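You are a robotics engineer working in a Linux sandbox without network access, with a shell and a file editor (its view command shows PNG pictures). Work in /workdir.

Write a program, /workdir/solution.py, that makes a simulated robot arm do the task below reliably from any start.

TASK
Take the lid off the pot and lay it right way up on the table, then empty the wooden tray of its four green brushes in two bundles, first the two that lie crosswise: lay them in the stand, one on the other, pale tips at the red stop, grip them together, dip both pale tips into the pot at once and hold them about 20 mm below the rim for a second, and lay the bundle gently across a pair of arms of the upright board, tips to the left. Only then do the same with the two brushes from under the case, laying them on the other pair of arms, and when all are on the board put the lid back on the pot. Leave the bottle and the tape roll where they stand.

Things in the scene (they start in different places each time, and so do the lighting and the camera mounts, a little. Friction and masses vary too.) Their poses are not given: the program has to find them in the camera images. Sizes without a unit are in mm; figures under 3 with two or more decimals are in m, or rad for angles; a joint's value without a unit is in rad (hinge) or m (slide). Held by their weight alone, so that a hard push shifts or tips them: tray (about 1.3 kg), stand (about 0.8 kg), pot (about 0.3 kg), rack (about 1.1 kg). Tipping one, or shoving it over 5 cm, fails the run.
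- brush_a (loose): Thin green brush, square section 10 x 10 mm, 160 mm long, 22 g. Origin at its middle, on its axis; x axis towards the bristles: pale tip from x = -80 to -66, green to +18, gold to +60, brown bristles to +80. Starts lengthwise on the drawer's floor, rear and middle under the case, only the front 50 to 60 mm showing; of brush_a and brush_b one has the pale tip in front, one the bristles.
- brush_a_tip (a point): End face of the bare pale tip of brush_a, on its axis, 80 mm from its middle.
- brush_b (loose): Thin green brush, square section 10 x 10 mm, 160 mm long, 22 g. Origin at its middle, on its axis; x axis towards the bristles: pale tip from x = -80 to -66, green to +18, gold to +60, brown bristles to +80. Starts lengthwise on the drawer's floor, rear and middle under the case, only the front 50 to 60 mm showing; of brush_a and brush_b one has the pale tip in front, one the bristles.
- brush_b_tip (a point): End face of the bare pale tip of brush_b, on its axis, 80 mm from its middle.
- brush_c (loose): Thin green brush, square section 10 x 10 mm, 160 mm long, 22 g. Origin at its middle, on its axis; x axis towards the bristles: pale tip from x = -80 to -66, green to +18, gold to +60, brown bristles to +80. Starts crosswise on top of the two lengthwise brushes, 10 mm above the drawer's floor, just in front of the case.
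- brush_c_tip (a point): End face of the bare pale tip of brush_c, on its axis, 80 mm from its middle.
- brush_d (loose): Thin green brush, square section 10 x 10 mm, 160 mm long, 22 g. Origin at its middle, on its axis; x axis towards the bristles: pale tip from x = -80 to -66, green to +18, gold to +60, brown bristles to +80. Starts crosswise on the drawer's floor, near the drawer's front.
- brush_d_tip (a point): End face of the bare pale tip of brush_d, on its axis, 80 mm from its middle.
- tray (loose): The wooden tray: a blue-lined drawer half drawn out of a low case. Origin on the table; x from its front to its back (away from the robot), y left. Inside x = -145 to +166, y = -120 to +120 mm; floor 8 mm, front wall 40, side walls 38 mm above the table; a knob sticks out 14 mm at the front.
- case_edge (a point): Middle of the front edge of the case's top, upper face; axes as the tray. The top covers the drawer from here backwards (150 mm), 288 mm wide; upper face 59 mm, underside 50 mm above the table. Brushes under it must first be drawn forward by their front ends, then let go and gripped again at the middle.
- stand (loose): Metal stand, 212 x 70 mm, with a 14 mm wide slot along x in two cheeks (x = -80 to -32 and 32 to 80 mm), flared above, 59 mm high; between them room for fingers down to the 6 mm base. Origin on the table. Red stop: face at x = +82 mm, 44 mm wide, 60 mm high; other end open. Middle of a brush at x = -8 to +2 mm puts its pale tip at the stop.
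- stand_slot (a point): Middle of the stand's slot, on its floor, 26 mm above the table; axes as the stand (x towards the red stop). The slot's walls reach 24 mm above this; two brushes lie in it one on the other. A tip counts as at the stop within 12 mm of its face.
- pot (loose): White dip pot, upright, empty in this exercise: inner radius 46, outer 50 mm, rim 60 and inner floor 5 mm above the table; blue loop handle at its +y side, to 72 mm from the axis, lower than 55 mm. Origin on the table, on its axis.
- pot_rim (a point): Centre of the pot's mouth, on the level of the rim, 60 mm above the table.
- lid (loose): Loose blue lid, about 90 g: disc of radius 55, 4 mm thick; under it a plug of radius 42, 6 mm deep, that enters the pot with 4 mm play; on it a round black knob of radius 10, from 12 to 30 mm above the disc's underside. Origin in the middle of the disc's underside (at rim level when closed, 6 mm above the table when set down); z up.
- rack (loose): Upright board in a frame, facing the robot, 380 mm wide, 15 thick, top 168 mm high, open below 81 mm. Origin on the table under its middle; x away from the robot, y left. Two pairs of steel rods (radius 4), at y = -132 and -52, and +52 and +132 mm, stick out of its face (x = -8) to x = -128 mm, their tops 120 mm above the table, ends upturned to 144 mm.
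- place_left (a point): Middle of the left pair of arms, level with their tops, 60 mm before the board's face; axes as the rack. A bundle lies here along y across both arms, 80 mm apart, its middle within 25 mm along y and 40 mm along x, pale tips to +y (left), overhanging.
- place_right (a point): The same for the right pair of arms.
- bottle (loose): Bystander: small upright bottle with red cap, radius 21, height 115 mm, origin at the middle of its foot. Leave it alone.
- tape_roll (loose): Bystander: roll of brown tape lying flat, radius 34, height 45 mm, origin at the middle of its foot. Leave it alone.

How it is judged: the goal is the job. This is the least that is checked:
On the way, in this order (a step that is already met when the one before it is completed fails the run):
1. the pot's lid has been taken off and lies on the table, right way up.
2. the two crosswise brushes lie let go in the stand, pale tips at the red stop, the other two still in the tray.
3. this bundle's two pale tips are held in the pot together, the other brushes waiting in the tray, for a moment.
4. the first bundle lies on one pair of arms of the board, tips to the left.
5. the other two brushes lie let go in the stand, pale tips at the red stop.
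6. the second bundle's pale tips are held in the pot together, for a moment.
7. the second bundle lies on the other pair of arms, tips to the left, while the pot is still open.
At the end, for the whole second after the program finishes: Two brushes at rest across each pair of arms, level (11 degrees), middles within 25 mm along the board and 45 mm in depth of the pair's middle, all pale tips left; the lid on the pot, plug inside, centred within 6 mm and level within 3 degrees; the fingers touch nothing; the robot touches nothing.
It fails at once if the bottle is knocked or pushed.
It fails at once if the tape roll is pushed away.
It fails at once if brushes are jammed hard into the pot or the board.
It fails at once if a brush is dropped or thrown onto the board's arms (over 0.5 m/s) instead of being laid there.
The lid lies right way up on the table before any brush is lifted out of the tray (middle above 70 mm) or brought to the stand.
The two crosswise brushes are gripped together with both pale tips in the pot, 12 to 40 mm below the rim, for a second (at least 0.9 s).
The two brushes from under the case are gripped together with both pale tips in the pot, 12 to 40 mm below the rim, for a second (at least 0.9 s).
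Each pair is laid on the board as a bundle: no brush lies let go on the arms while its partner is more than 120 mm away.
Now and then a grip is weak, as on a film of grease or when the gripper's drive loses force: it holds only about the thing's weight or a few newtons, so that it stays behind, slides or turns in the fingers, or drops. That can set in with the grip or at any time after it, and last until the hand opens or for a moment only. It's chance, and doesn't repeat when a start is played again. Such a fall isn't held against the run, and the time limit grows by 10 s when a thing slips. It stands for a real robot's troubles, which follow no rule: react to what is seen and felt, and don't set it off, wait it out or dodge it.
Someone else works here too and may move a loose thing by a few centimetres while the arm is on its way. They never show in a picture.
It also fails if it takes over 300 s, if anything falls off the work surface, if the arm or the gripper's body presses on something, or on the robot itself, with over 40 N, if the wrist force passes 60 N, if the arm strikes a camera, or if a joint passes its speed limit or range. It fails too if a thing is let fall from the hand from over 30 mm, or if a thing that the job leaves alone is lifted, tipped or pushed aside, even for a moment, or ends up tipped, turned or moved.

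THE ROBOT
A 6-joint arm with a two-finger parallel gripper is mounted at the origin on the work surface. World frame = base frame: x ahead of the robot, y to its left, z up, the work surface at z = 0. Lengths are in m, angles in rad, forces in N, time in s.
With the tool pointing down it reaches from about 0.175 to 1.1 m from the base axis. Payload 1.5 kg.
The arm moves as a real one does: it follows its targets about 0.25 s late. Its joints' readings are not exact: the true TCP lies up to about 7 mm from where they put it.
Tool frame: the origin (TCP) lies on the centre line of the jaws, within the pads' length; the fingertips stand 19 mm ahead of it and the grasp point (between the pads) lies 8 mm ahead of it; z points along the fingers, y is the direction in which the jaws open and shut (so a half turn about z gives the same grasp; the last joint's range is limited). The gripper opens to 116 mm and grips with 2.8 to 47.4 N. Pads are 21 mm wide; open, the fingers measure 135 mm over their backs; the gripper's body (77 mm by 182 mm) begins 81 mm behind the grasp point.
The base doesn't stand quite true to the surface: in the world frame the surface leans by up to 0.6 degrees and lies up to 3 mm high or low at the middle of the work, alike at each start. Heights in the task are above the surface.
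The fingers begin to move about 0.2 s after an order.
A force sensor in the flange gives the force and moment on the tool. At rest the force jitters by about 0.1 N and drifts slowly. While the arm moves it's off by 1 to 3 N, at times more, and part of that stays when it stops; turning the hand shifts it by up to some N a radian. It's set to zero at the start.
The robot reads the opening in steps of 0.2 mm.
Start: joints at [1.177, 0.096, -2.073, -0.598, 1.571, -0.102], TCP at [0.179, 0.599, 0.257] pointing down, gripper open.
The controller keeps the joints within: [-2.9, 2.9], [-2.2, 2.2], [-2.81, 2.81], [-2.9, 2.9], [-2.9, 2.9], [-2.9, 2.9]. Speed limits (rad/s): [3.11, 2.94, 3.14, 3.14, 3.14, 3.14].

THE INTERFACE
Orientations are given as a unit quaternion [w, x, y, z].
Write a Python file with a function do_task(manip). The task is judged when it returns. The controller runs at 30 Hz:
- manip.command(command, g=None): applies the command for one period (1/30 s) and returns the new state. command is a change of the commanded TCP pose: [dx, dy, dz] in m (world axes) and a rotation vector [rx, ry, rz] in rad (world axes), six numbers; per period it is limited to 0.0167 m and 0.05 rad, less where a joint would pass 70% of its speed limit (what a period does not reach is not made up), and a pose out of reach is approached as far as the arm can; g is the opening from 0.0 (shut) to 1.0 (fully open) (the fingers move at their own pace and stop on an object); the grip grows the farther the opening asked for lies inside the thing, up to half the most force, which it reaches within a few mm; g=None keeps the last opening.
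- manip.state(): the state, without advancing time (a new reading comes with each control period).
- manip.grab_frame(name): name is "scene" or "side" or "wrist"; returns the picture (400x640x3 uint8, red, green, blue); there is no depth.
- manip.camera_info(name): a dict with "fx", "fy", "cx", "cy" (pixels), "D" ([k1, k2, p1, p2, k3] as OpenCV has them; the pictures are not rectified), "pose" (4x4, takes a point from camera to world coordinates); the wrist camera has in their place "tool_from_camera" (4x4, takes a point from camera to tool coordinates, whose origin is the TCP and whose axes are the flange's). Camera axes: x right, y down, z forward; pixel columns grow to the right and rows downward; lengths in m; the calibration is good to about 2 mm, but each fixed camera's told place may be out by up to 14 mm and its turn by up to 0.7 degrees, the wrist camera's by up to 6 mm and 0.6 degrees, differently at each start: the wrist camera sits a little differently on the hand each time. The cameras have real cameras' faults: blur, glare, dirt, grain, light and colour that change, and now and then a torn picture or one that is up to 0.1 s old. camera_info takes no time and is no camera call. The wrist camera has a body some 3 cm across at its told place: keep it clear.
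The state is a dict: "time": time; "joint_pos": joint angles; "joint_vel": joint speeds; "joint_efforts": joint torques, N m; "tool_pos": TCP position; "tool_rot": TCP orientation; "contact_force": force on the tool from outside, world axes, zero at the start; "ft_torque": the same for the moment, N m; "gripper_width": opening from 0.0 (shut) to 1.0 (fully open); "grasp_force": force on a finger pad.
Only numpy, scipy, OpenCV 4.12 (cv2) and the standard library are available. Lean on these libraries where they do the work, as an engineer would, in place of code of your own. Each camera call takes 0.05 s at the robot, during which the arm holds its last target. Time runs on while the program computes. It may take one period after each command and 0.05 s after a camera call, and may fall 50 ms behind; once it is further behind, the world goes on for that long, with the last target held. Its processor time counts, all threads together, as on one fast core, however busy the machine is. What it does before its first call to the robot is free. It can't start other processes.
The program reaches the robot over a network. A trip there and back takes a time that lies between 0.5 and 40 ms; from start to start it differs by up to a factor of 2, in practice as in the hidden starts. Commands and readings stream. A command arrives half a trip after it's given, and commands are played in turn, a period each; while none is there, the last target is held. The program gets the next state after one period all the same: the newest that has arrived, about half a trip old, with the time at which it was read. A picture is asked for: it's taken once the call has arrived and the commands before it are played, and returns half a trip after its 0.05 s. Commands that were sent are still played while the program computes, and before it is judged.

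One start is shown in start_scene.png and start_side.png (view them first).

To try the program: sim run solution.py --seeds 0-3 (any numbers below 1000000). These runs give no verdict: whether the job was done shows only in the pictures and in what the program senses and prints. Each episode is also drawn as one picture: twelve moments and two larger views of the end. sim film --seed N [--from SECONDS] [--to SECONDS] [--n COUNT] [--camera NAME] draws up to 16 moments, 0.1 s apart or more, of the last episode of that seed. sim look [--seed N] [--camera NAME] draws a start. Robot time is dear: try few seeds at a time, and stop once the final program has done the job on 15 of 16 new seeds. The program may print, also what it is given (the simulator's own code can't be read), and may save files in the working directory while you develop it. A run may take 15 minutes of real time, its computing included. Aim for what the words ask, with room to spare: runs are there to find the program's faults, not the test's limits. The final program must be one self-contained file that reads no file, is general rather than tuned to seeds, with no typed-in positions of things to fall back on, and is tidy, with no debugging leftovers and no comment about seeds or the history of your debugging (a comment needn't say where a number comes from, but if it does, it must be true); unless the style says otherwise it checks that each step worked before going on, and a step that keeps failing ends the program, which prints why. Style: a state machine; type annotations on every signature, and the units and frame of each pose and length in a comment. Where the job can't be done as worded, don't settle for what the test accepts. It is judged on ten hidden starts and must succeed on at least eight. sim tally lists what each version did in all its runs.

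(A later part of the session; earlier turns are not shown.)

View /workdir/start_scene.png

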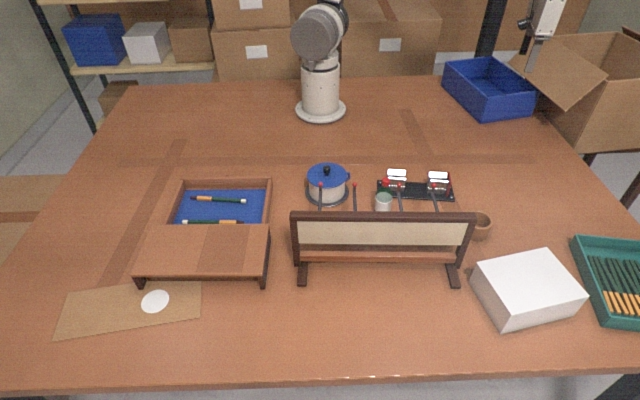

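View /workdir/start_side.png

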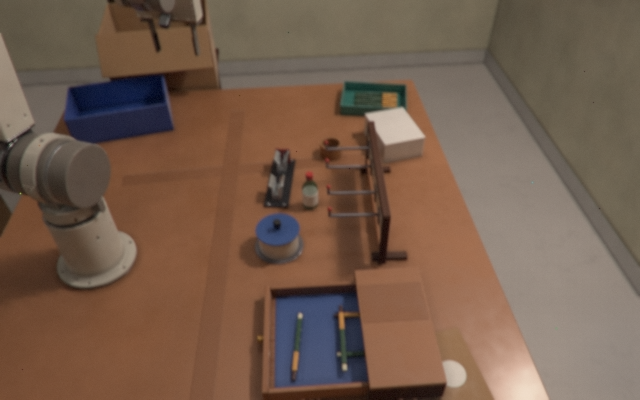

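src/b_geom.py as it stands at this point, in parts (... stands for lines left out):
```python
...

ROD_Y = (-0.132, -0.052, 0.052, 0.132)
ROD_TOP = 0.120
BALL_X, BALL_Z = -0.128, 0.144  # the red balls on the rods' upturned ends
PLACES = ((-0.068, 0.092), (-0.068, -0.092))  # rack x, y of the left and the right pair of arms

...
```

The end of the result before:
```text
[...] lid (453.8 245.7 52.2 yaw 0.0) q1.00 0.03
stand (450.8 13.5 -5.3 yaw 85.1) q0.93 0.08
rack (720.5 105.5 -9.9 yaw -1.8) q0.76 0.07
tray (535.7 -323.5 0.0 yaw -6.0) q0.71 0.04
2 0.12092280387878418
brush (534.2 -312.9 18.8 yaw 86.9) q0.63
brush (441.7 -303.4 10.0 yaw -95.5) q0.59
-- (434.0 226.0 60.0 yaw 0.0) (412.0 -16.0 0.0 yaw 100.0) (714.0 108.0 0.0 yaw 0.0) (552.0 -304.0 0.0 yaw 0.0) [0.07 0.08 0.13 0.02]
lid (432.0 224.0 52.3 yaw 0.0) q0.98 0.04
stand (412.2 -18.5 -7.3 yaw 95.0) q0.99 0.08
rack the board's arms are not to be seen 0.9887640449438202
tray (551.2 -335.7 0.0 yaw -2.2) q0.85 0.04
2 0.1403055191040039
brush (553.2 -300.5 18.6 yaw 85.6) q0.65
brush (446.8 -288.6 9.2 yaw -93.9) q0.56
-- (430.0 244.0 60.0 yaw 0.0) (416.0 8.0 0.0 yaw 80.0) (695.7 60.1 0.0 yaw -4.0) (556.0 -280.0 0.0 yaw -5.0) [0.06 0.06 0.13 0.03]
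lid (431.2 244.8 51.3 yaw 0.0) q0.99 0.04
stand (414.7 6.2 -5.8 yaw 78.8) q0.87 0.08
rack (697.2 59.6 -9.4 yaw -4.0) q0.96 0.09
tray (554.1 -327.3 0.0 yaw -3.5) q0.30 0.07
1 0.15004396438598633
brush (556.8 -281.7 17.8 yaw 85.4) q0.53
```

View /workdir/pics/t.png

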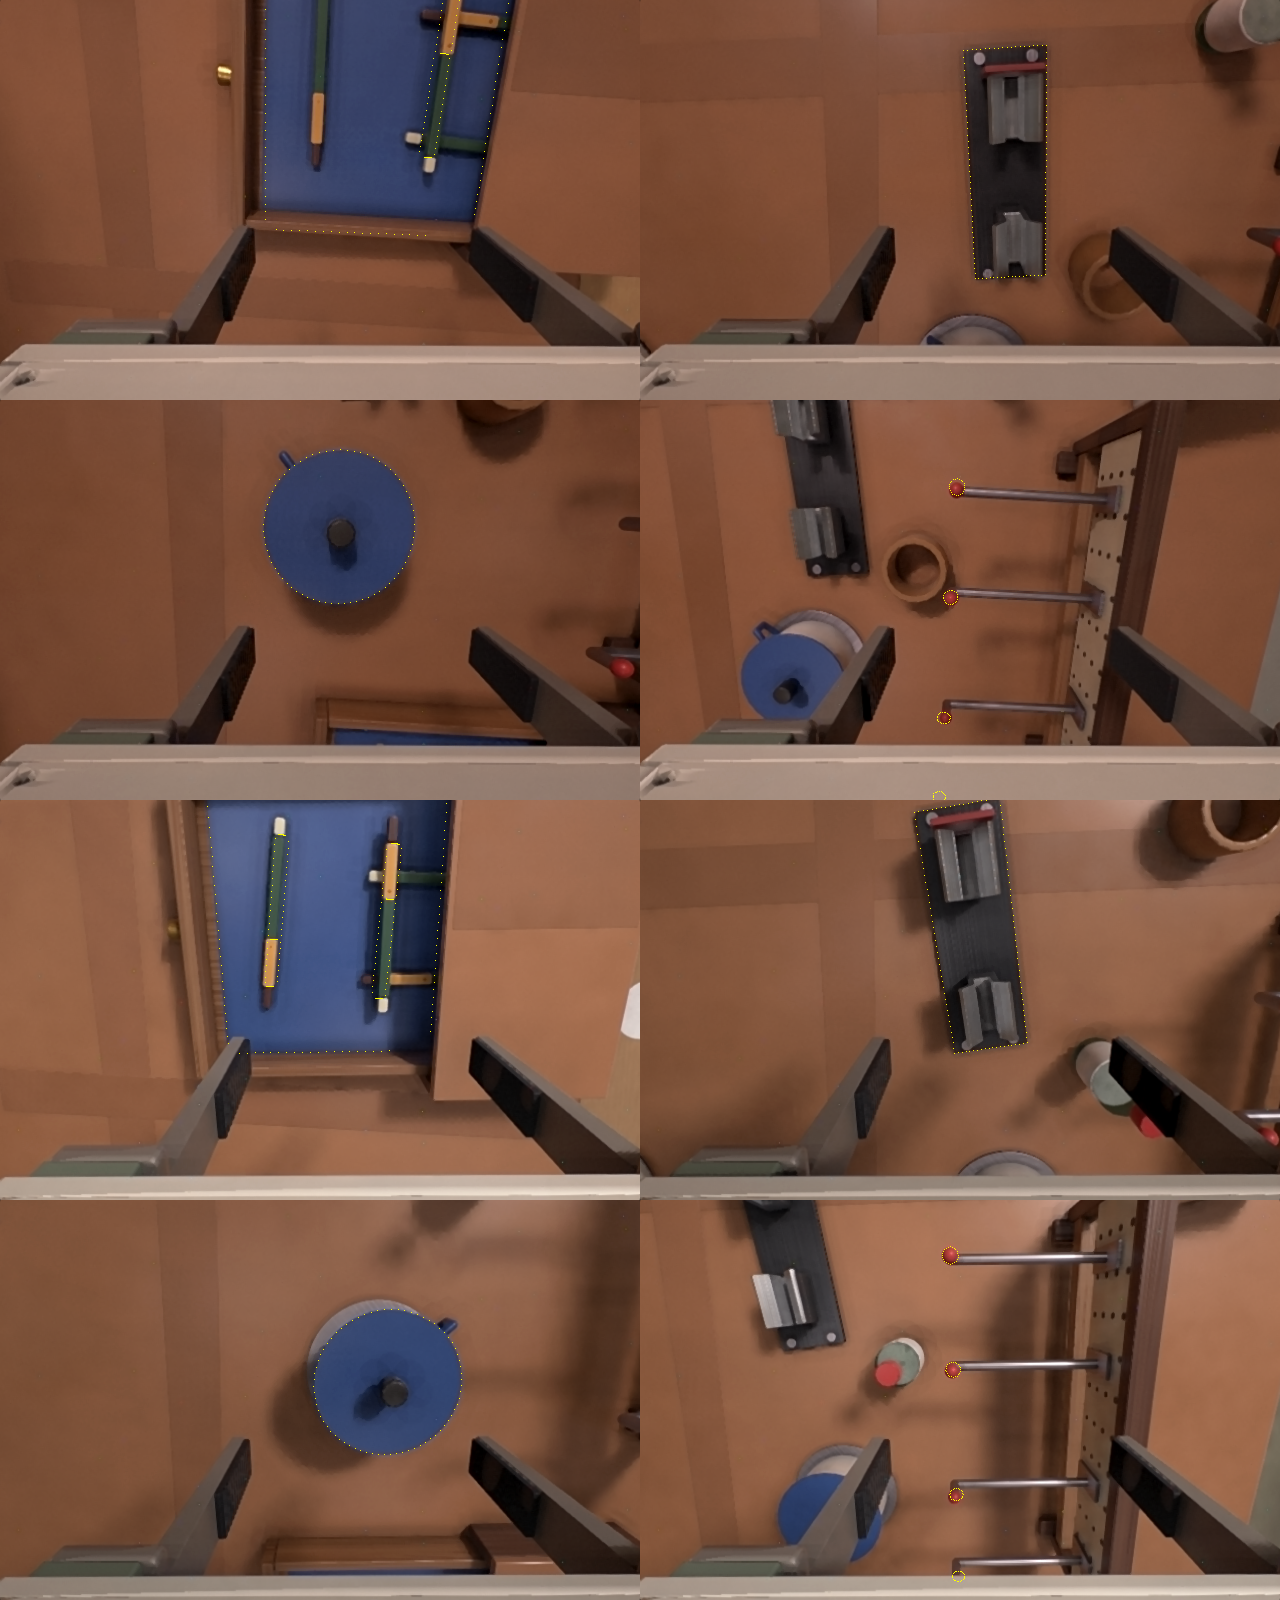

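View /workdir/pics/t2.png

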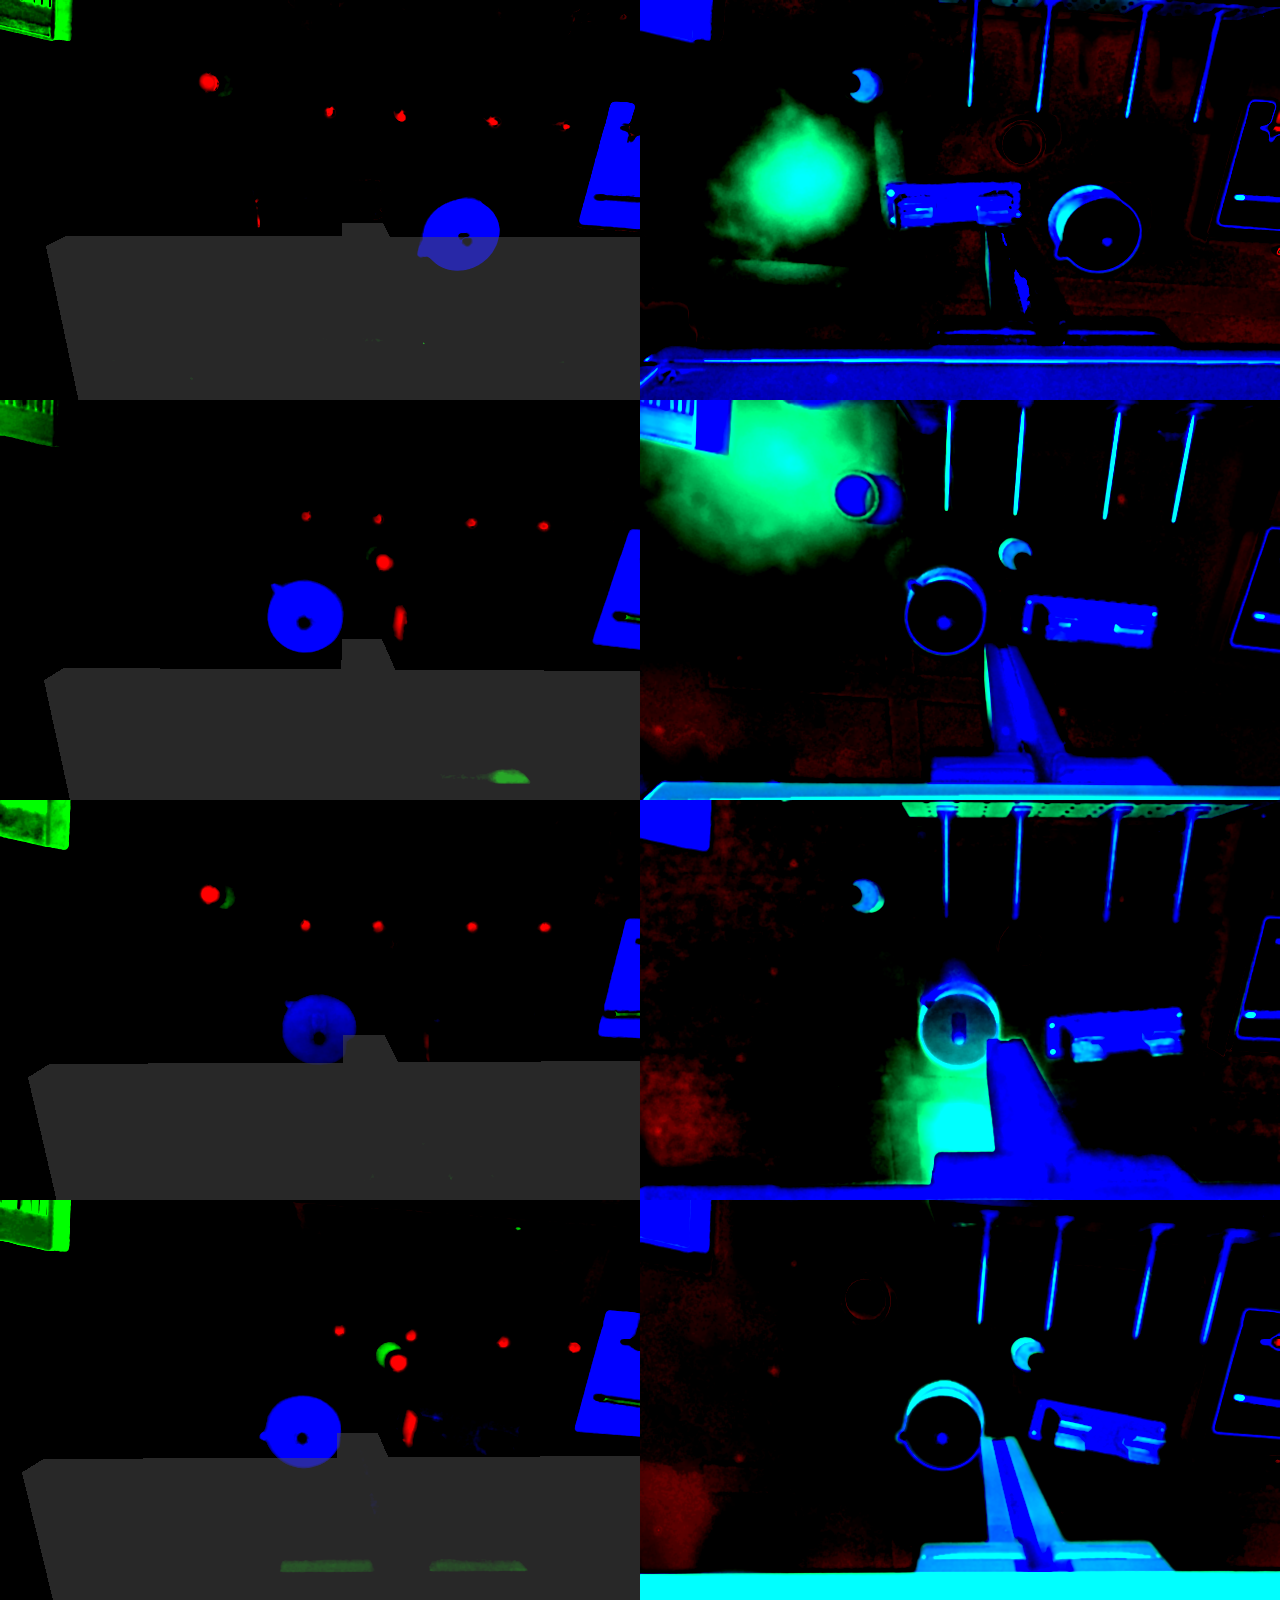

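```bash
cd /workdir && python3 - <<'EOF'
s=open('src/c_view.py').read()
old=s[s.index("        mask = np.ones(self.image.shape[:2], np.float32)"):s.index("    def project(self")]
new='''        inner, outer = self.opening / 2 - 0.001, self.opening / 2 + FINGER_THICKNESS + 0.002
        parts = [box_corners((0.0, 0.026), (-0.095, 0.095), (-0.110, -0.096))]
        for side in (-1, 1):
            parts += [box_corners((-0.012, 0.012), (side * inner, side * outer), (-0.075, FINGERTIP + 0.001)),
                      box_corners((-0.016, 0.016), (side * inner, side * (inner + 0.040)), (-0.096, -0.073))]
        mask = np.ones(self.image.shape[:2], np.float32)
        for corners in parts + list(self.load):
            hull = cv2.convexHull(self.project(transform(self.tool, corners)).round().astype(np.int32))
            cv2.fillConvexPoly(mask, hull, 0.0)
        return mask

'''
s=s.replace(old,new).replace("    opening: float  # m between the pads\n","    opening: float  # m between the pads\n    load: tuple[Array, ...] = ()  # corners of convex things in the hand, tool frame, m\n").replace("0 where the hand hides it","0 where the hand or its load hides it")
open('src/c_view.py','w').write(s)
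s=open('src/b_geom.py').read()
s=s.replace('''def ramp(''','''def box_corners(xs: ArrayLike, ys: ArrayLike, zs: ArrayLike) -> Array:
    """All points (m) with these coordinates, one per row."""
    return np.stack(np.meshgrid(xs, ys, zs), -1).reshape(-1, 3)


def ramp(''').replace("BALL_X, BALL_Z = -0.128, 0.144 ","BALL_X, BALL_Z = -0.128, 0.141 ")
open('src/b_geom.py','w').write(s)
s=open('src/d_things.py').read()
s=s.replace("np.stack(np.meshgrid(steps, steps, steps), -1).reshape(-1, 1, 3)","box_corners(steps, steps, steps)[:, None]")
s=s.replace('''def spot_stand(''','''def measure_pot(view: View, near: Array, reach: float) -> Array:
    """Pose of the open pot, at the height of `near`."""
    return near


def spot_bottle(views: Sequence[View], near: Array, reach: ArrayLike) -> Array | None:
    """Rough pose of the bottle, from its red cap; None if it does not show."""
    template = [Patch("red", BOTTLE_TOP - 0.004, circle(0.010), 1.0),
                Patch("red", BOTTLE_TOP - 0.004, ring(0.016, 0.024), -2.0)]
    pose, score = match(views, template, near[:3, 3], reach, 0.0, 0.002).best()
    return pose if score > 0.4 else None


def spot_stand(''')
old=s[s.index("def measure_brush("):]
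new='''def brush_likeness(view: View, poses: Array) -> Array:
    """How well the colours along a brush's top agree with each of the poses, from -1 to 1."""
    xs = np.arange(-BRUSH_HALF + 0.002, GOLD_END, 0.002)
    points = box_corners(xs, 0.0, BRUSH_SIDE / 2) @ poses[:, :3, :3].transpose(0, 2, 1) + poses[:, None, :3, 3]
    pixels = view.project(points)
    green, gold, pale, seen = (sample(picture, pixels) for picture in
                               (view.cues["green"], view.cues["gold"], view.cues["pale"], view.clear))
    agreement = np.select([xs < PALE_END, xs < GREEN_END], [pale - green, 2 * green - 1], gold - green)
    weights = seen * np.where(xs < PALE_END, 3.0, 1.0)
    return (agreement * weights).sum(axis=1) / np.maximum(weights.sum(axis=1), 25.0)


def fit_brush(views: Sequence[View], near: Array, height_slack: float, pitch_slack: float = 0.0) -> tuple[Array, float]:
    """Pose of a brush within a few mm of `near` and how well it fits, up to 1; slacks in m and rad."""
    pose, share = fit([(view, brush_outline(view, near)) for view in views], near,
                      (0.005, 0.005, height_slack, 0, pitch_slack, 0.06), (10, 6, 3, 2.5))
    pose = make_pose(pose[:3, 3], yaw_of(pose), pitch_of(pose))
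    return pose, min(share + 0.2, *(float(brush_likeness(view, pose[None])[0]) for view in views))


def measure_brush(view: View, near: Array, height_slack: float) -> Array:
    """Pose of the brush within a few mm of `near`; its height may change by `height_slack` (m)."""
    pose, quality = fit_brush([view], near, height_slack)
    if quality < BRUSH_FIT:
        raise Failure("the brush is not where it was expected")
    return pose


def measure_held_brush(view: View, near: Array) -> Array:
    """Pose in the tool frame of the brush between the pads; `near` is its last such pose."""
    pivot = make_pose((0, 0, near[2, 3]))
    changes = [(slide, turn) for slide in np.arange(-0.060, 0.061, 0.003) for turn in np.radians(np.arange(-70, 71, 5))]
    turns = {turn: pivot @ make_pose((0, 0, 0), pitch=turn) @ np.linalg.inv(pivot) @ near for _, turn in changes}
    poses = np.array([turns[turn] for _, turn in changes])
    poses[:, :3, 3] += poses[:, :3, 0] * np.array(changes)[:, :1]
    scores = brush_likeness(view, view.tool @ poses) - np.abs(changes) @ (1.0, 0.15)
    start = view.tool @ poses[np.argmax(scores)]
    pose, _ = fit([(view, brush_outline(view, start))], start, (0.003, 0, 0.0001, 0, 0.03, 0), (6, 3, 2.5))
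    if brush_likeness(view, pose[None])[0] < BRUSH_FIT:
        raise Failure("the brush in the hand cannot be made out")
    return np.linalg.inv(view.tool) @ pose


def spot_front_end(view: View, near: Array, reach: ArrayLike, yaws: Array) -> Array | None:
    """Front end of a brush that lies lengthwise on the blue lining, x along it to the back."""
    half = BRUSH_SIDE / 2
    template = [Patch("blue", 0.0, rectangle(0.0, 0.040, -half, half), -1.0),
                Patch("blue", 0.0, rectangle(0.0, 0.040, half + 0.002, half + 0.008), 0.35),
                Patch("blue", 0.0, rectangle(0.0, 0.040, -half - 0.008, -half - 0.002), 0.35),
                Patch("blue", 0.0, rectangle(-0.008, 0.0, -half, half), 0.5),
                Patch("blue", 0.0, rectangle(0.0, 0.008, -half, half), -0.2)]
    pose, score = match([view], template, near[:3, 3], reach, yaws, 0.001).best()
    return pose if score > 0.6 else None


'''
s=s.replace(old,new).replace("def yaw_range(","BRUSH_FIT = 0.4  # least quality of a fit that counts as a brush\n\n\ndef yaw_range(",1)
open('src/d_things.py','w').write(s)
EOF
cat > src/e_arm.py <<'EOF'
# ---------------------------------------------------------------------------------------------
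# The arm
# ---------------------------------------------------------------------------------------------
RATE = 30  # commands per s
TURN_SPEED = 1.35  # rad/s
CREEP_SPEED = 0.004  # m/s; the arm is so stiff that a faster touch nears the wrist's force limit
SQUEEZE = 0.002  # m that the opening asked for lies inside a gripped thing
WRIST_RANGE = 2.75  # rad to either side that the last joint may use


class Dropped(Failure):
    """The fingers have closed on nothing."""


def tool_pose(position: ArrayLike, yaw: float, pitch: float = 0.0) -> Array:
    """Tool pointing down at `position` (world, m), its x axis heading `yaw` and dipped by `pitch`."""
    return make_pose(position, yaw, pitch, np.pi)


def raised(pose: Array, height: float) -> Array:
    """The pose moved up by `height` (m)."""
    return make_pose((0, 0, height)) @ pose


def wrist_turn(pose: Array) -> float:
    """Roughly how far (rad) the last joint is from the middle of its range at this tool pose."""
    x, y = pose[:2, 3]
    return wrap(yaw_of(pose) - np.arctan2(y, x) + 0.14)


class Arm:
    """Moves, grips and takes wrist pictures."""

    def __init__(self, manip: Any) -> None:
        self.manip = manip
        self.state = manip.state()
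        self.target = self.pose  # the commanded tool pose
        self.gripped_width: float | None = None  # m, while something is in the hand
        info = manip.camera_info("wrist")
        self.intrinsics = np.array([[info["fx"], 0, info["cx"]], [0, info["fy"], info["cy"]], [0, 0, 1]])
        self.rectify = cv2.initUndistortRectifyMap(self.intrinsics, np.asarray(info["D"]), None, self.intrinsics,
                                                   (640, 400), cv2.CV_32FC1)
        self.mount = np.asarray(info["tool_from_camera"])  # pose of the camera in the tool frame

    @property
    def pose(self) -> Array:
        """Measured pose of the tool."""
        pose = make_pose(self.state["tool_pos"])
        pose[:3, :3] = Rotation.from_quat(self.state["tool_rot"], scalar_first=True).as_matrix()
        return pose

    @property
    def opening(self) -> float:
        """Distance (m) between the pads."""
        return self.state["gripper_width"] * FULL_OPENING

    @property
    def force(self) -> Array:
        """Force (N, world axes) on the tool; only its changes mean anything."""
        return np.asarray(self.state["contact_force"])

    def step(self, pose: Array | None = None, opening: float | None = None) -> None:
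        """Command a tool pose and an opening (m) for one period; None keeps the last."""
        pose = self.target if pose is None else pose
        turn = Rotation.from_matrix(pose[:3, :3] @ self.target[:3, :3].T).as_rotvec()
        self.state = self.manip.command(np.r_[pose[:3, 3] - self.target[:3, 3], turn],
                                        None if opening is None else opening / FULL_OPENING)
        self.target = pose
        if self.gripped_width is not None and self.opening < self.gripped_width - 0.7 * SQUEEZE:
            self.gripped_width = None
            raise Dropped("the thing has slipped out of the fingers")

    def wait(self, duration: float) -> None:
        """Hold the target for `duration` (s)."""
        for _ in range(round(duration * RATE)):
            self.step()

    def move(self, goal: Array, speed: float = 0.4, opening: float | None = None, force_limit: float = 25.0) -> None:
        """Send the tool straight to `goal` at `speed` (m/s); returns before it has caught up."""
        if abs(wrist_turn(goal)) > WRIST_RANGE:
            raise Failure("the wrist cannot turn that far")
        ends = [np.r_[pose[:3, 3], yaw_of(pose), pitch_of(pose)] for pose in (self.target, goal)]
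        turn = wrap(ends[1][3] - ends[0][3])
        wrist_change = wrist_turn(goal) - wrist_turn(self.target)
        ends[1][3] = ends[0][3] + turn + 2 * np.pi * round((wrist_change - turn) / (2 * np.pi))
        change = ends[1] - ends[0]
        duration = max(np.linalg.norm(change[:3]) / speed, np.linalg.norm(change[3:]) / TURN_SPEED,
                       abs(wrist_change) / (1.3 * TURN_SPEED))
        periods = int(duration * RATE) + 1
        profile = np.convolve(np.ones(periods), np.ones(min(periods + 2, 7)))
        start, rest_force = self.target, self.force
        for share in np.cumsum(profile) / profile.sum():
            x, y, z, yaw, pitch = ends[0] + share * change
            self.step(tool_pose((x, y, z), yaw, pitch), opening)
            if np.linalg.norm(self.force - rest_force) > force_limit:
                self.back_off(start[:3, 3] - goal[:3, 3], 0.008)
                raise Failure("the hand has run into something")

    def back_off(self, direction: Array, distance: float) -> None:
        """Put the target at once `distance` (m) from the measured position along a world direction."""
        goal = self.pose[:3, 3] + distance * direction / max(np.linalg.norm(direction), 1e-9)
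        while np.linalg.norm(rest := goal - self.target[:3, 3]) > 1e-6:
            self.step(make_pose(rest * min(1.0, 0.016 / np.linalg.norm(rest))) @ self.target)

    def settle(self) -> None:
        """Wait until the arm stands still at its target."""
        for attempt in range(3):
            for period in range(RATE):
                self.step()
                if period > 2 and np.abs(self.state["joint_vel"]).max() < 0.012:
                    break
            error = self.target @ np.linalg.inv(self.pose)
            turn = Rotation.from_matrix(error[:3, :3]).magnitude()
            if np.linalg.norm(self.target[:3, 3] - self.pose[:3, 3]) < 0.004 and turn < 0.015:
                return
            goal, self.target = self.target, self.pose
            if attempt < 2:
                self.move(goal, 0.1)
        raise Failure("the arm cannot reach the pose")

    def creep(self, direction: Array, distance: float, touch_force: float) -> bool:
        """Go slowly up to `distance` (m) along a unit world direction; True if stopped by a touch (N)."""
        start, forces = self.pose[:3, 3], []
        for _ in range(int((distance + 0.003) / CREEP_SPEED * RATE)):
            if (self.pose[:3, 3] - start) @ direction > distance - 0.0005:
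                break
            forces.append(-self.force @ direction)
            if forces[-1] - np.median(forces[:6]) > touch_force:
                self.back_off(-direction, 0.0)
                return True
            self.step(make_pose(direction * CREEP_SPEED / RATE) @ self.target)
        return False

    def set_opening(self, opening: float) -> None:
        """Move the fingers to `opening` (m) and wait until they stop."""
        self.gripped_width = None
        widths = []
        while len(widths) < 2 * RATE and (len(widths) < 11 or np.ptp(widths[-4:]) > 0.0003):
            self.step(opening=opening)
            widths.append(self.opening)

    def grip(self, width: float) -> None:
        """Close on a thing of `width` (m)."""
        self.set_opening(width - SQUEEZE)
        if self.opening < width - 0.7 * SQUEEZE:
            raise Failure("the fingers have closed on nothing")
        if self.opening > width + 0.003:
            raise Failure(f"the fingers have closed on something {self.opening * 1000:.0f} mm wide")
        self.gripped_width = width

    def look(self) -> View:
        """Stand still and take the median of three pictures, which drops torn ones and grain."""
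        self.settle()
        pose = self.pose
        a, b, c = (self.manip.grab_frame("wrist") for _ in range(3))
        median = np.maximum(np.minimum(a, b), np.minimum(np.maximum(a, b), c))
        self.step()
        pose[:3, 3] = (pose[:3, 3] + self.pose[:3, 3]) / 2
        image = cv2.remap(cv2.medianBlur(median, 3), *self.rectify, cv2.INTER_LINEAR)
        return View(image, self.intrinsics, pose, self.mount, self.opening)


EOF
cat > src/f_scene.py <<'EOF'
# ---------------------------------------------------------------------------------------------
# What is known of the scene
# ---------------------------------------------------------------------------------------------
WORK_CENTRE, WORK_REACH = (0.52, 0.0, 0.0), (0.28, 0.55)  # the area searched: world, m
LEAST_REACH = 0.345  # m from the base axis that the elbow allows with the tool on the table


@dataclass
class Table:
    """The table as a plane in the arm's own readings, estimated from things of known height."""

    rows: list[Array] = field(default_factory=lambda: list(np.c_[np.diag([0.2, 0.1, 0.1]), np.zeros(3)]))

    def height(self, position: ArrayLike) -> float:
        """World z (m) of the table under a world position."""
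        rows = np.array(self.rows)
        return float(self.terms(position) @ np.linalg.lstsq(rows[:, :3], rows[:, 3])[0])

    def learn(self, pose: Array, above: float) -> None:
        """Take in that a measured pose lies `above` (m) the table."""
        self.rows.append(np.r_[self.terms(pose[:3, 3]), pose[2, 3] - above])

    def under(self, pose: Array, above: float = 0.0) -> Array:
        """The pose moved up or down to lie `above` (m) the table."""
        return raised(pose, self.height(pose[:3, 3]) + above - pose[2, 3])

    @staticmethod
    def terms(position: ArrayLike) -> Array:
        """Constant and slope terms of the plane at a world position (m)."""
        return np.r_[1.0, np.asarray(position)[:2] - WORK_CENTRE[:2]]


@dataclass
class Scene:
    """The last known pose of each thing."""

    table: Table
    tray: Array
    stand: Array
    pot: Array
    lid: Array
    rack: Array
    bottle: Array | None

    def skyline(self, points: Array, margin: float) -> Array:
        """World z (m) of the top of whatever lies within `margin` (m) of the verticals through world points."""
        boxes = [(self.tray, -0.157, CASE_EDGE, -0.132, 0.132, TRAY_FLOOR),  # pose, x0, x1, y0, y1, top
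                 (self.tray, -0.157, TRAY_FRONT, -0.132, 0.132, 0.040),
                 (self.tray, -0.172, TRAY_FRONT, -0.010, 0.010, 0.035),
                 (self.tray, -0.157, CASE_EDGE, TRAY_SIDE, 0.132, 0.038),
                 (self.tray, -0.157, CASE_EDGE, -0.132, -TRAY_SIDE, 0.038),
                 (self.tray, CASE_EDGE, CASE_EDGE + 0.150, -0.144, 0.144, CASE_TOP),
                 (self.stand, -STAND_HALF_X, STAND_HALF_X, -STAND_HALF_Y, STAND_HALF_Y, STAND_BASE),
                 (self.stand, -0.080, -0.032, -0.020, 0.020, STOP_TOP),
                 (self.stand, 0.032, 0.090, -STOP_HALF_Y, STOP_HALF_Y, STOP_TOP),
                 (self.rack, -0.012, 0.012, -0.190, 0.190, 0.168)]
        for y in ROD_Y:
            boxes += [(self.rack, BALL_X, 0.0, y - 0.004, y + 0.004, ROD_TOP),
                      (self.rack, BALL_X - 0.006, BALL_X + 0.006, y - 0.006, y + 0.006, 0.147)]
        rings = [(self.pot, POT_INNER, POT_OUTER, POT_RIM),  # pose, inner and outer radius, top
                 (self.lid, 0.0, LID_RADIUS, LID_THICKNESS), (self.lid, 0.0, KNOB_RADIUS, KNOB_TOP)]
        if self.bottle is not None:
            rings.append((self.bottle, 0.0, BOTTLE_RADIUS, BOTTLE_TOP))
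        tops = np.full(len(points), self.table.height(points.mean(axis=0)))
        for pose, x0, x1, y0, y1, top in boxes:
            x, y, _ = local(pose, points).T
            inside = (x > x0 - margin) & (x < x1 + margin) & (y > y0 - margin) & (y < y1 + margin)
            tops[inside] = np.maximum(tops[inside], pose[2, 3] + top)
        for pose, inner, outer, top in rings:
            radius = np.linalg.norm(points[:, :2] - pose[:2, 3], axis=1)
            inside = (radius > inner - margin) & (radius < outer + margin)
            tops[inside] = np.maximum(tops[inside], pose[2, 3] + top)
        return tops

    def headroom(self, tool: Array, opening: float) -> float:
        """Least height (m) of the hand at this pose and opening (m) above the known things."""
        finger_y = opening / 2 + np.array([0.0, FINGER_THICKNESS])
        hand = np.r_[box_corners((-PAD_HALF_WIDTH, 0, PAD_HALF_WIDTH), np.r_[finger_y, -finger_y],
                                 np.linspace(-0.07, FINGERTIP, 10)),
                     box_corners(np.linspace(-0.0385, 0.0385, 9), np.linspace(-0.091, 0.091, 19), -0.073),
                     box_corners((0.06, 0.08, 0.10), (-0.04, -0.02, 0.0), -0.14)]
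        points = transform(tool, hand)
        return float((points[:, 2] - self.skyline(points, 0.003)).min())

    def free_spot(self, views: Sequence[View], wanted: Array, radius: float) -> Array:
        """Pose on the table near the pose `wanted`, with nothing within `radius` (m)."""
        cell = 0.004
        corner, size = np.array([0.05, -0.65]), (170, 326)
        busy, seen = 0.0, 0.0
        for view in views:
            light = cv2.GaussianBlur(np.log(view.cues["light"] + 0.1), (0, 0), 1.2)
            edges = ramp(cv2.morphologyEx(light, cv2.MORPH_GRADIENT, np.ones((5, 5))), 0.2, 0.4)
            things = np.maximum(edges, view.cues["blue"] + view.cues["green"])
            busy += view.top_down(things * view.clear, corner, 0.0, cell, size)
            seen += view.top_down(view.clear, corner, 0.0, cell, size)
        busy = np.where(seen > 0.5, busy / np.maximum(seen, 0.5), 0.3).astype(np.float32)
        disc = cv2.getStructuringElement(cv2.MORPH_ELLIPSE, (2 * int(radius / cell) + 1,) * 2)
        points = Scores(busy, busy, np.r_[corner, 0.0], cell).positions().reshape(-1, 3)
        taken = (self.skyline(points, cell) > self.table.height(points.mean(axis=0)) + 0.001).reshape(busy.shape)
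        cost = 10 * cv2.filter2D(busy, -1, disc / disc.sum()) + 10.0 * cv2.dilate(taken.astype(np.uint8), disc)
        cost = cost.ravel() + np.linalg.norm(points[:, :2] - wanted[:2, 3], axis=1)
        cost[np.linalg.norm(points, axis=1) < LEAST_REACH + 0.015] = np.inf
        if cost.min() > 2.0:
            raise Failure("there is no free place on the table")
        return self.table.under(make_pose(points[np.argmin(cost)]))


EOF
cat > src/g_job.py <<'EOF'
# ---------------------------------------------------------------------------------------------
# The job
# ---------------------------------------------------------------------------------------------
SAFE_HEIGHT = 0.20  # world z (m) of the TCP at which hand and load clear everything
SURVEY = ((0.33, 0.33, 0.36, 1.3), (0.53, 0.18, 0.38, 0.0), (0.53, -0.22, 0.38, 0.0))  # TCP (world, m), yaw
BRUSH_OPENING, KNOB_OPENING = 0.026, 0.050  # m
BRUSH_DEPTH = 0.002  # m that the fingertips pass a single brush's axis
BUNDLE_DEPTH = 0.016  # the same for the upper brush of a bundle
TIP_GAP = 0.004  # m left between the pale tips and the red stop
DIP_TILT = np.radians(40)
DIP_DEPTH = 0.021  # m from the rim to the point between the two tips
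UP = np.array([0.0, 0.0, 1.0])
MOST_FAILURES = 5  # of one step within one stage of the job


class Step(Enum):
    """The states of the job."""

    SURVEY = auto()
    LID_OFF = auto()
    FIND_BRUSH = auto()
    DRAW_BRUSH = auto()
    PICK_BRUSH = auto()
    STOW = auto()
    CHECK_STAND = auto()
    GRIP_BUNDLE = auto()
    DIP = auto()
    HANG = auto()
    CHECK_RACK = auto()
    LID_ON = auto()
    DONE = auto()


@dataclass
class Load:
    """What the hand holds."""

    pose: Array  # tool frame; of a bundle, its upper brush
    brushes: int  # 0 for the lid

    def corners(self) -> Array:
        """Corners of a convex body round the load (tool frame, m)."""
        if self.brushes:
            return transform(self.pose, box_corners((-0.083, 0.083), (-0.007, 0.007), (-0.015, 0.005)))
        return transform(self.pose, hoop("", LID_RADIUS + 0.002, 0.0).points)


def brush_grasp(brush: Array, along: float, depth: float, flipped: bool = False) -> Array:
    """Tool pose at brush x = `along` (m), fingertips `depth` (m) past the axis, camera on the pale tip's side."""
    return brush @ tool_pose((along, 0, FINGERTIP - depth), 0.0 if flipped else np.pi)


def overview(pose: Array, yaw: float, aside: float = 0.0, height: float = SAFE_HEIGHT) -> Array:
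    """Tool pose at world z = `height` (m) that has `pose` in the free middle of the wrist picture."""
    return tool_pose(np.r_[pose[:2, 3], height], yaw) @ make_pose((-0.045, 0.020 + aside, 0))


class Job:
    """The state machine: each step's method does it, checks it and returns the next step."""

    def __init__(self, manip: Any) -> None:
        self.arm = Arm(manip)
        self.scene: Scene
        self.survey_views: list[View] = []
        self.load: Load | None = None
        self.brush = np.eye(4)  # pose of the brush to be gripped next
        self.stacked = 0  # brushes that lie in the stand
        self.bundles_done = 0
        self.dipped = False
        self.lost_at: Array | None = None  # pose near which a dropped brush should lie

    def run(self) -> None:
        """Go through the steps; one that keeps failing ends the job."""
        methods: dict[Step, Callable[[], Step]] = {step: getattr(self, step.name.lower()) for step in Step
                                                   if step is not Step.DONE}
        failures: dict[tuple[Step, int], int] = {}
        step = Step.SURVEY
        while step is not Step.DONE:
            self.say(step.name)
            try:
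                step = methods[step]()
            except Failure as failure:
                self.say(f"{step.name} failed: {failure}")
                return
        self.say("done")

    def say(self, text: str) -> None:
        """Print with the robot's time."""
        print(f"{self.arm.state['time']:6.1f} s  {text}")

    # ----- motions shared by the steps -----

    def rise(self, height: float = SAFE_HEIGHT) -> None:
        """Go straight up to world z = `height` (m) if the TCP is lower."""
        if self.arm.target[2, 3] < height - 0.001:
            self.arm.move(raised(self.arm.target, height - self.arm.target[2, 3]), 0.3)

    def travel(self, goal: Array, opening: float | None = None) -> None:
        """Take the tool to `goal` over the top of everything, setting the opening (m) on the way."""
        self.rise()
        self.arm.move(raised(goal, max(SAFE_HEIGHT - goal[2, 3], 0.0)), opening=opening)
        if goal[2, 3] < SAFE_HEIGHT - 0.001:
            self.arm.move(goal, 0.3)

    def look_past_load(self, view: View) -> View:
        """The view with the load masked."""
        return view if self.load is None else replace(view, load=(self.load.corners(),))

    def line_up(self, hover: Callable[[View], Array]) -> None:
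        """Look and go to the tool pose that `hover` makes of the view, until that is a small move."""
        for _ in range(4):
            view = self.arm.look()
            goal = hover(view)
            self.arm.move(goal, 0.15)
            if gap(goal, view.tool) < 0.006 and abs(wrap(yaw_of(goal) - yaw_of(view.tool))) < 0.06:
                return
        raise Failure("the thing does not stay where it is seen")

    def take(self, grasp: Array, thing: Array, brushes: int) -> None:
        """From above the tool pose `grasp`, go down to it and grip the thing at pose `thing`."""
        forward = grasp[:3, 2]
        self.arm.move(grasp @ make_pose((0, 0, -0.002)), 0.12, force_limit=10.0)
        self.arm.settle()
        if self.arm.creep(forward, float((grasp[:3, 3] - self.arm.pose[:3, 3]) @ forward), 4.0):
            self.arm.back_off(-forward, 0.003)
            self.arm.settle()
        self.arm.grip(BRUSH_SIDE if brushes else 2 * KNOB_RADIUS)
        pose = np.linalg.inv(grasp) @ thing
        pose[2, 3] += float((grasp[:3, 3] - self.arm.pose[:3, 3]) @ forward)
        self.load = Load(pose, brushes)
        dbg('take', (self.arm.pose[:3,3]-grasp[:3,3])*1000, 'w',self.arm.opening, 'F',self.arm.state['grasp_force'], 'room', self.scene.headroom(grasp,0.026))

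    def holding_at(self, place: Array) -> Array:
        """Tool pose that puts the load at pose `place`."""
        return place @ np.linalg.inv(self.load.pose)

    def set_down(self, place: Array, above: float = 0.004, below: float = 0.005) -> None:
        """Lower the load until it touches, between `above` and `below` (m) the pose `place`."""
        goal = self.holding_at(place)
        self.arm.move(raised(goal, above), 0.06, force_limit=7.0)
        self.arm.settle()
        if not self.arm.creep(-UP, self.arm.pose[2, 3] - goal[2, 3] + below, 1.8):
            raise Failure("the load meets nothing where it should rest")
        dbg('touch', (self.arm.pose[:3,3]-goal[:3,3])*1000)

    def let_go(self) -> None:
        """Open the fingers just clear of the load."""
        opening = 0.022 if self.load.brushes else 0.040
        self.load = None
        self.arm.set_opening(opening)

    def check_load(self, view: View) -> None:
        """Measure the load in the fingers."""
        load = self.load
        if load.brushes:
            pose = measure_held_brush(view, load.pose)
        else:
            pose = np.linalg.inv(view.tool) @ measure_lid(view, view.tool @ load.pose, 0.012)
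            pose[:3, :3] = load.pose[:3, :3]
        dbg('load', (pose[:3,3]-load.pose[:3,3])*1000, np.degrees(pitch_of(pose)))
        load.pose = pose

    # ----- the steps -----

    def survey(self) -> Step:
        """Look over the table, calibrate the camera's mount on the fingers and find everything."""
        views = []
        for (*position, yaw), opening in zip(SURVEY, (FULL_OPENING, 0.0, FULL_OPENING)):
            self.travel(tool_pose(position, yaw), opening)
            self.arm.settle()
            views.append(self.arm.look())
        self.arm.mount = calibrate_mount(views)
        views = self.survey_views = [replace(view, mount=self.arm.mount) for view in views]
        centre = make_pose(WORK_CENTRE)
        lid = spot_lid(views, raised(centre, POT_RIM), WORK_REACH)
        self.scene = Scene(Table(), lid=lid, pot=raised(lid, -POT_RIM),
                           tray=spot_tray(views, centre, WORK_REACH, yaw_range(0, 40, 5)),
                           stand=spot_stand(views, centre, WORK_REACH, yaw_range(0, 180, 10), 0.004),
                           rack=spot_rack(views, make_pose((-BALL_X, 0, 0)) @ centre, WORK_REACH, yaw_range(0, 30, 2)),
                           bottle=spot_bottle(views, centre, WORK_REACH))
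        dbg('scene', self.scene.tray, self.scene.stand, self.scene.pot, self.scene.rack, self.scene.bottle)
        return Step.LID_OFF

    def take_lid(self, above: float) -> None:
        """Grip the lid, whose underside should be `above` (m) the table, and lift it."""
        scene, yaw = self.scene, yaw_of(self.scene.rack) + np.pi / 2

        def grasp() -> Array:
            return tool_pose(transform(scene.lid, (0, 0, 0.013 + FINGERTIP)), yaw)

        def hover(view: View) -> Array:
            scene.lid = measure_lid(view, scene.lid, 0.06)
            dbg('lid', scene.lid)
            return raised(grasp(), 0.05)

        self.travel(raised(grasp(), 0.05), KNOB_OPENING)
        self.line_up(hover)
        scene.table.learn(scene.lid, above)
        self.take(grasp(), make_pose(scene.lid[:3, 3], yaw), 0)
        self.arm.move(raised(self.arm.target, 0.04), 0.1)

    def lid_off(self) -> Step:
        """Lay the lid on a free part of the table."""
        scene = self.scene
        self.take_lid(POT_RIM)
        scene.pot = raised(scene.lid, -POT_RIM)
        place = raised(scene.free_spot(self.survey_views, scene.pot, LID_RADIUS + 0.05), LID_PLUG)
        place[:3, :3] = (self.arm.target @ self.load.pose)[:3, :3]
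        dbg('spot', place)
        self.travel(raised(self.holding_at(place), 0.03))
        self.check_load(self.arm.look())
        self.set_down(place, 0.006, 0.008)
        self.let_go()
        self.arm.move(raised(self.arm.target, 0.06), 0.3)
        scene.lid = measure_lid(self.arm.look(), place, 0.03)
        dbg('lid', scene.lid)
        scene.table.learn(scene.lid, LID_PLUG)
        return Step.FIND_BRUSH

    def find_brush(self) -> Step:
        """Choose the next brush."""
        scene = self.scene
        drawer = make_pose(((TRAY_FRONT + CASE_EDGE) / 2, 0, 0))
        self.travel(overview(scene.tray @ drawer, yaw_of(scene.tray), height=0.22), 0.09)
        view = self.arm.look()
        scene.tray = measure_tray(view, scene.table.under(scene.tray))
        dbg('tray', scene.tray)
        on_floor = TRAY_FLOOR + BRUSH_SIDE / 2
        found = []
        for rough in spot_brushes([view], raised(scene.tray @ drawer, on_floor + 0.003), (0.10, 0.12), yaw_range(0, 180, 4)):
            pose, quality = fit_brush([view], rough, 0.008)
            ends = local(scene.tray, transform(pose, [(-BRUSH_HALF, 0, 0), (BRUSH_HALF, 0, 0)]))
            dbg('brush', pose, quality, ends[:,0])
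            if quality > BRUSH_FIT and ends[:, 0].max() < CASE_EDGE - 0.002:
                found.append(pose)
        if found:
            self.brush = max(found, key=lambda pose: pose[2, 3])
            for pose in found:
                layer = round((pose[2, 3] - scene.tray[2, 3] - on_floor) / BRUSH_SIDE)
                scene.table.learn(pose, on_floor + layer * BRUSH_SIDE)
            return Step.PICK_BRUSH
        end = spot_front_end(view, scene.tray @ make_pose((-0.05, 0, on_floor)), (0.06, 0.10),
                             yaw_range(yaw_of(scene.tray), 14, 2))
        if end is None or self.bundles_done == 0:
            raise Failure("no brush is to be seen")
        self.brush = end
        return Step.DRAW_BRUSH

    def draw_brush(self) -> Step:
        """Draw a brush out from under the case by its front end; `self.brush` is that end's pose."""
        scene = self.scene

        def grasp() -> Array:
            return brush_grasp(self.brush, 0.022, BRUSH_DEPTH, flipped=True)

        def hover(view: View) -> Array:
            end = spot_front_end(view, self.brush, 0.012, yaw_range(yaw_of(self.brush), 4, 1))
            if end is None:
                raise Failure("the brush's front end is not where it was")
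            self.brush = end
            dbg('end', end, local(scene.tray,end[:3,3]))
            return raised(grasp(), 0.06)

        self.travel(raised(grasp(), 0.06), BRUSH_OPENING)
        self.line_up(hover)
        self.take(grasp(), self.brush, 1)
        _, y, z = local(scene.tray, self.brush[:3, 3])
        drawn = scene.tray @ make_pose(((TRAY_FRONT + CASE_EDGE) / 2 - BRUSH_HALF, y, z + 0.001))
        self.arm.move(raised(self.arm.target, 0.001))
        self.arm.move(self.holding_at(drawn), 0.1, force_limit=8.0)
        self.arm.settle()
        self.let_go()
        return Step.FIND_BRUSH

    def pick_brush(self) -> Step:
        """Grip the chosen brush at its middle and lift it."""
        flipped = abs(wrist_turn(brush_grasp(self.brush, 0.0, 0.0))) > 2.0

        def grasp() -> Array:
            return brush_grasp(self.brush, 0.0, BRUSH_DEPTH, flipped)

        def hover(view: View) -> Array:
            self.brush = measure_brush(view, self.brush, 0.0)
            dbg('brush', self.brush)
            return raised(grasp(), 0.06)

        self.travel(raised(grasp(), 0.06), BRUSH_OPENING)
        self.line_up(hover)
        self.take(grasp(), self.brush, 1)
        self.arm.move(raised(self.arm.target, 0.06), 0.12, force_limit=8.0)
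        return Step.STOW

    def slot(self, layer: int) -> Array:
        """Pose of a brush in the stand with its tip at the stop; layer 0 is the lower one."""
        return self.scene.stand @ make_pose((STOP_FACE - TIP_GAP - BRUSH_HALF, 0, SLOT_FLOOR + (layer + 0.5) * BRUSH_SIDE), np.pi)

    def stow(self) -> Step:
        """Lay the load in the stand."""
        scene = self.scene

        def hover(view: View) -> Array:
            self.check_load(view)
            scene.stand = measure_stand(self.look_past_load(view), scene.table.under(scene.stand), 0.0)
            dbg('stand', scene.stand)
            return raised(self.holding_at(self.slot(0)), 0.055)

        self.travel(raised(self.holding_at(self.slot(0)), 0.055))
        self.line_up(hover)
        self.set_down(self.slot(self.stacked + self.load.brushes - 1))
        self.let_go()
        return Step.CHECK_STAND

    def check_stand(self) -> Step:
        """Count the brushes in the stand by the height of the upper one."""
        scene = self.scene
        self.travel(overview(scene.stand, yaw_of(self.arm.target)), 0.08)
        view = self.arm.look()
        scene.stand = measure_stand(view, scene.stand, 0.004)
        scene.table.learn(scene.stand, 0.0)
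        pose, quality = fit_brush([view], raised(self.slot(0), BRUSH_SIDE / 2), 0.008)
        dbg('stand', scene.stand, 'brush', local(scene.stand, pose[:3,3])*1000, quality)
        self.stacked += 1
        return Step.GRIP_BUNDLE if self.stacked == 2 else Step.FIND_BRUSH

    def grip_bundle(self) -> Step:
        """Grip both brushes in the stand and lift them out."""
        scene = self.scene

        def grasp() -> Array:
            return brush_grasp(self.slot(1), 0.0, BUNDLE_DEPTH)

        def hover(view: View) -> Array:
            scene.stand = measure_stand(view, scene.stand, 0.0)
            dbg('stand', scene.stand)
            return raised(grasp(), 0.055)

        self.travel(raised(grasp(), 0.055), BRUSH_OPENING)
        self.line_up(hover)
        self.take(grasp(), self.slot(1), 2)
        self.arm.move(raised(self.arm.target, 0.055), 0.1, force_limit=8.0)
        self.stacked = 0
        self.check_load(self.arm.look())
        return Step.DIP

    def dip(self) -> Step:
        """Hold both pale tips in the pot."""
        scene, yaw = self.scene, yaw_of(self.scene.rack) + np.pi / 2

        def dipped() -> Array:
            tips = make_pose(scene.pot[:3, 3], yaw) @ make_pose((0.014, 0, POT_RIM - DIP_DEPTH), np.pi, -DIP_TILT)
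            return self.holding_at(tips @ make_pose((BRUSH_HALF, 0, BRUSH_SIDE / 2)))

        self.travel(overview(scene.pot, yaw, aside=0.03))
        view = self.arm.look()
        self.check_load(view)
        scene.pot = measure_pot(self.look_past_load(view), scene.table.under(scene.pot), 0.06)
        self.arm.move(raised(dipped(), 0.05), 0.2)
        self.check_load(self.arm.look())
        self.arm.move(dipped(), 0.08, force_limit=5.0)
        view = self.arm.look()
        self.check_load(view)
        self.arm.wait(1.0)
        self.arm.move(raised(self.arm.target, 0.06), 0.12)
        self.arm.move(tool_pose(np.r_[self.arm.target[:2, 3], SAFE_HEIGHT], yaw), 0.2)
        return Step.HANG

    def on_arms(self) -> Array:
        """Pose of the upper brush of the present bundle when it lies on its pair of arms."""
        return self.scene.rack @ make_pose((*PLACES[self.bundles_done], ROD_TOP + 1.5 * BRUSH_SIDE), -np.pi / 2)

    def hang(self) -> Step:
        """Lay the bundle across its pair of arms."""
        scene = self.scene

        def hover(view: View) -> Array:
            self.check_load(view)
            scene.rack = measure_rack(self.look_past_load(view), scene.table.under(scene.rack))
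            dbg('rack', scene.rack, scene.table.height(scene.rack[:3,3]))
            return raised(self.holding_at(self.on_arms()), 0.065)

        self.travel(raised(self.holding_at(self.on_arms()), 0.065))
        self.line_up(hover)
        self.set_down(self.on_arms(), 0.007, 0.007)
        self.let_go()
        self.arm.move(raised(self.arm.target, 0.03), 0.1)
        return Step.CHECK_RACK

    def check_rack(self) -> Step:
        """See that the bundle lies on the arms."""
        self.travel(overview(self.on_arms(), yaw_of(self.arm.target), height=0.28), 0.08)
        view = self.arm.look()
        pose, quality = fit_brush([view], self.on_arms(), 0.008)
        dbg('hung', local(self.scene.rack, pose[:3,3])*1000, quality)
        self.bundles_done += 1
        return Step.LID_ON if self.bundles_done == 2 else Step.FIND_BRUSH

    def lid_on(self) -> Step:
        """Put the lid back on the pot."""
        scene = self.scene
        self.take_lid(LID_PLUG)
        yaw = yaw_of(self.arm.target)
        self.travel(tool_pose(np.r_[scene.pot[:2, 3], 0.17], yaw) @ make_pose((-0.085, 0, 0)))
        view = self.arm.look()
        self.check_load(view)
        scene.pot = measure_pot(self.look_past_load(view), scene.table.under(scene.pot), 0.06)
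        place = make_pose(transform(scene.pot, (0, 0, POT_RIM)), yaw)
        self.arm.move(raised(self.holding_at(place), 0.025), 0.2)
        self.arm.settle()
        self.set_down(place, 0.009, 0.005)
        self.let_go()
        self.travel(overview(scene.pot, yaw))
        dbg('lid', measure_lid(self.arm.look(), place, 0.03), place)
        return Step.DONE


def do_task(manip: Any) -> None:
    """Entry point."""
    Job(manip).run()
EOF
cat > dev/rec.py <<'EOF'


# ---- development recorder ----
import pickle as _pickle, time as _time, traceback as _tb, sys as _sys
np.set_printoptions(precision=3,suppress=True,linewidth=200)
def _f(a):
    if isinstance(a,np.ndarray) and a.shape==(4,4): return '(%.1f %.1f %.1f y%.1f p%.1f)'%(*(a[:3,3]*1000),np.degrees(yaw_of(a)),np.degrees(pitch_of(a)))
    if isinstance(a,(float,np.floating)): return '%.4g'%a
    if isinstance(a,np.ndarray): return str(a.round(1 if np.abs(a).max()>.5 else 3))
    return str(a)
_views=[];_log=[]
def dbg(*a): print('          v%d'%(len(_views)-1),*map(_f,a))
_look=Arm.look;_step=Arm.step
def look(self):
    v=_look(self); _views.append(dict(image=v.image,intrinsics=v.intrinsics,tool=v.tool,mount=v.mount,opening=v.opening,time=self.state['time'],who=_sys._getframe(1).f_code.co_name+'/'+_sys._getframe(2).f_code.co_name)); return v
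def step(self,*a,**k):
    try: _step(self,*a,**k)
    finally:
        s=self.state;_log.append((s['time'],*s['tool_pos'],*self.target[:3,3],*s['contact_force'],s['gripper_width']*116,s['grasp_force'],*s['joint_pos']))
Arm.look=look;Arm.step=step
_do=do_task
def do_task(manip):
    name='/workdir/data/r_%d.pkl'%int(_time.time()*1000%1e9); print(name)
    try: _do(manip)
    except Exception: _tb.print_exc(file=_sys.stdout)
    finally: _pickle.dump((_views,np.array(_log)),open(name,'wb'))
EOF
cat > dev/build.sh <<'EOF'
cd /workdir; cat src/[a-g]_*.py dev/rec.py $1 > dev/run.py; cat src/[a-g]_*.py | grep -v '^ *dbg(' > solution.py
EOF
sh dev/build.sh; time sim run dev/run.py --seeds 1
```

```text
seed 1: ran (46.17 s, 0.64 s of it while the program computed)
  peaks (forces smoothed over 0.04 s; joint_speed as a share of its limit): {'wrist_N': 6.15, 'joint_speed': 0.46}
  printed:
    /workdir/data/r_219322844.pkl
       0.0 s  SURVEY
              v2 scene (552.0 -276.0 0.0 y5.0 p-0.0) (444.0 252.0 0.0 y100.0 p-0.0) (420.0 0.0 0.0 y0.0 p-0.0) (716.7 101.9 0.0 y4.0 p-0.0) (606.0 360.0 0.0 y0.0 p-0.0)
       6.9 s  LID_OFF
              v3 lid (421.1 -2.4 54.1 y0.0 p-0.0)
              v3 take [ 0.2  0.4 -0.6] w 0.01938 F 23.7 room -0.017
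              v3 spot (306.0 190.0 0.1 y94.0 p0.0)
              v4 load [-0.4 -0.2 -0.7] -7.013e-32
              v4 touch [ 0.4  0.6 -0.5]
              v5 lid (306.0 190.4 -2.0 y0.0 p-0.0)
      22.2 s  FIND_BRUSH
              v6 tray (553.3 -274.6 -3.7 y5.4 p-0.0)
              v6 brush (551.1 -281.1 19.6 y93.1 p-0.0) 0.7723 [-0.006  0.   ]
      25.4 s  PICK_BRUSH
              v7 brush (555.0 -282.0 19.6 y92.6 p-0.0)
              v7 take [ 0.461  0.165 -0.284] w 0.009688 F 23.69 room 0.01324
      31.9 s  STOW
              v8 load [ 1.  0. -0.] 0.07884
              v8 stand (441.9 249.1 -7.3 y99.7 p-0.0)
              v8 touch [-0.6  0.1  0.3]
      40.3 s  CHECK_STAND
              v9 stand (441.6 249.3 -6.8 y99.7 p-0.0) brush [-1.3  0.1 31.6] 0.57
      42.3 s  FIND_BRUSH
              v10 tray (553.1 -274.7 -3.5 y5.5 p-0.0)
      44.7 s  FIND_BRUSH failed: no brush is to be seen
seed 1 drawn, picture: /workdir/pics/film_10_1.png
1 run

real	0m58.457s
user	0m0.039s
sys	0m0.000s
```

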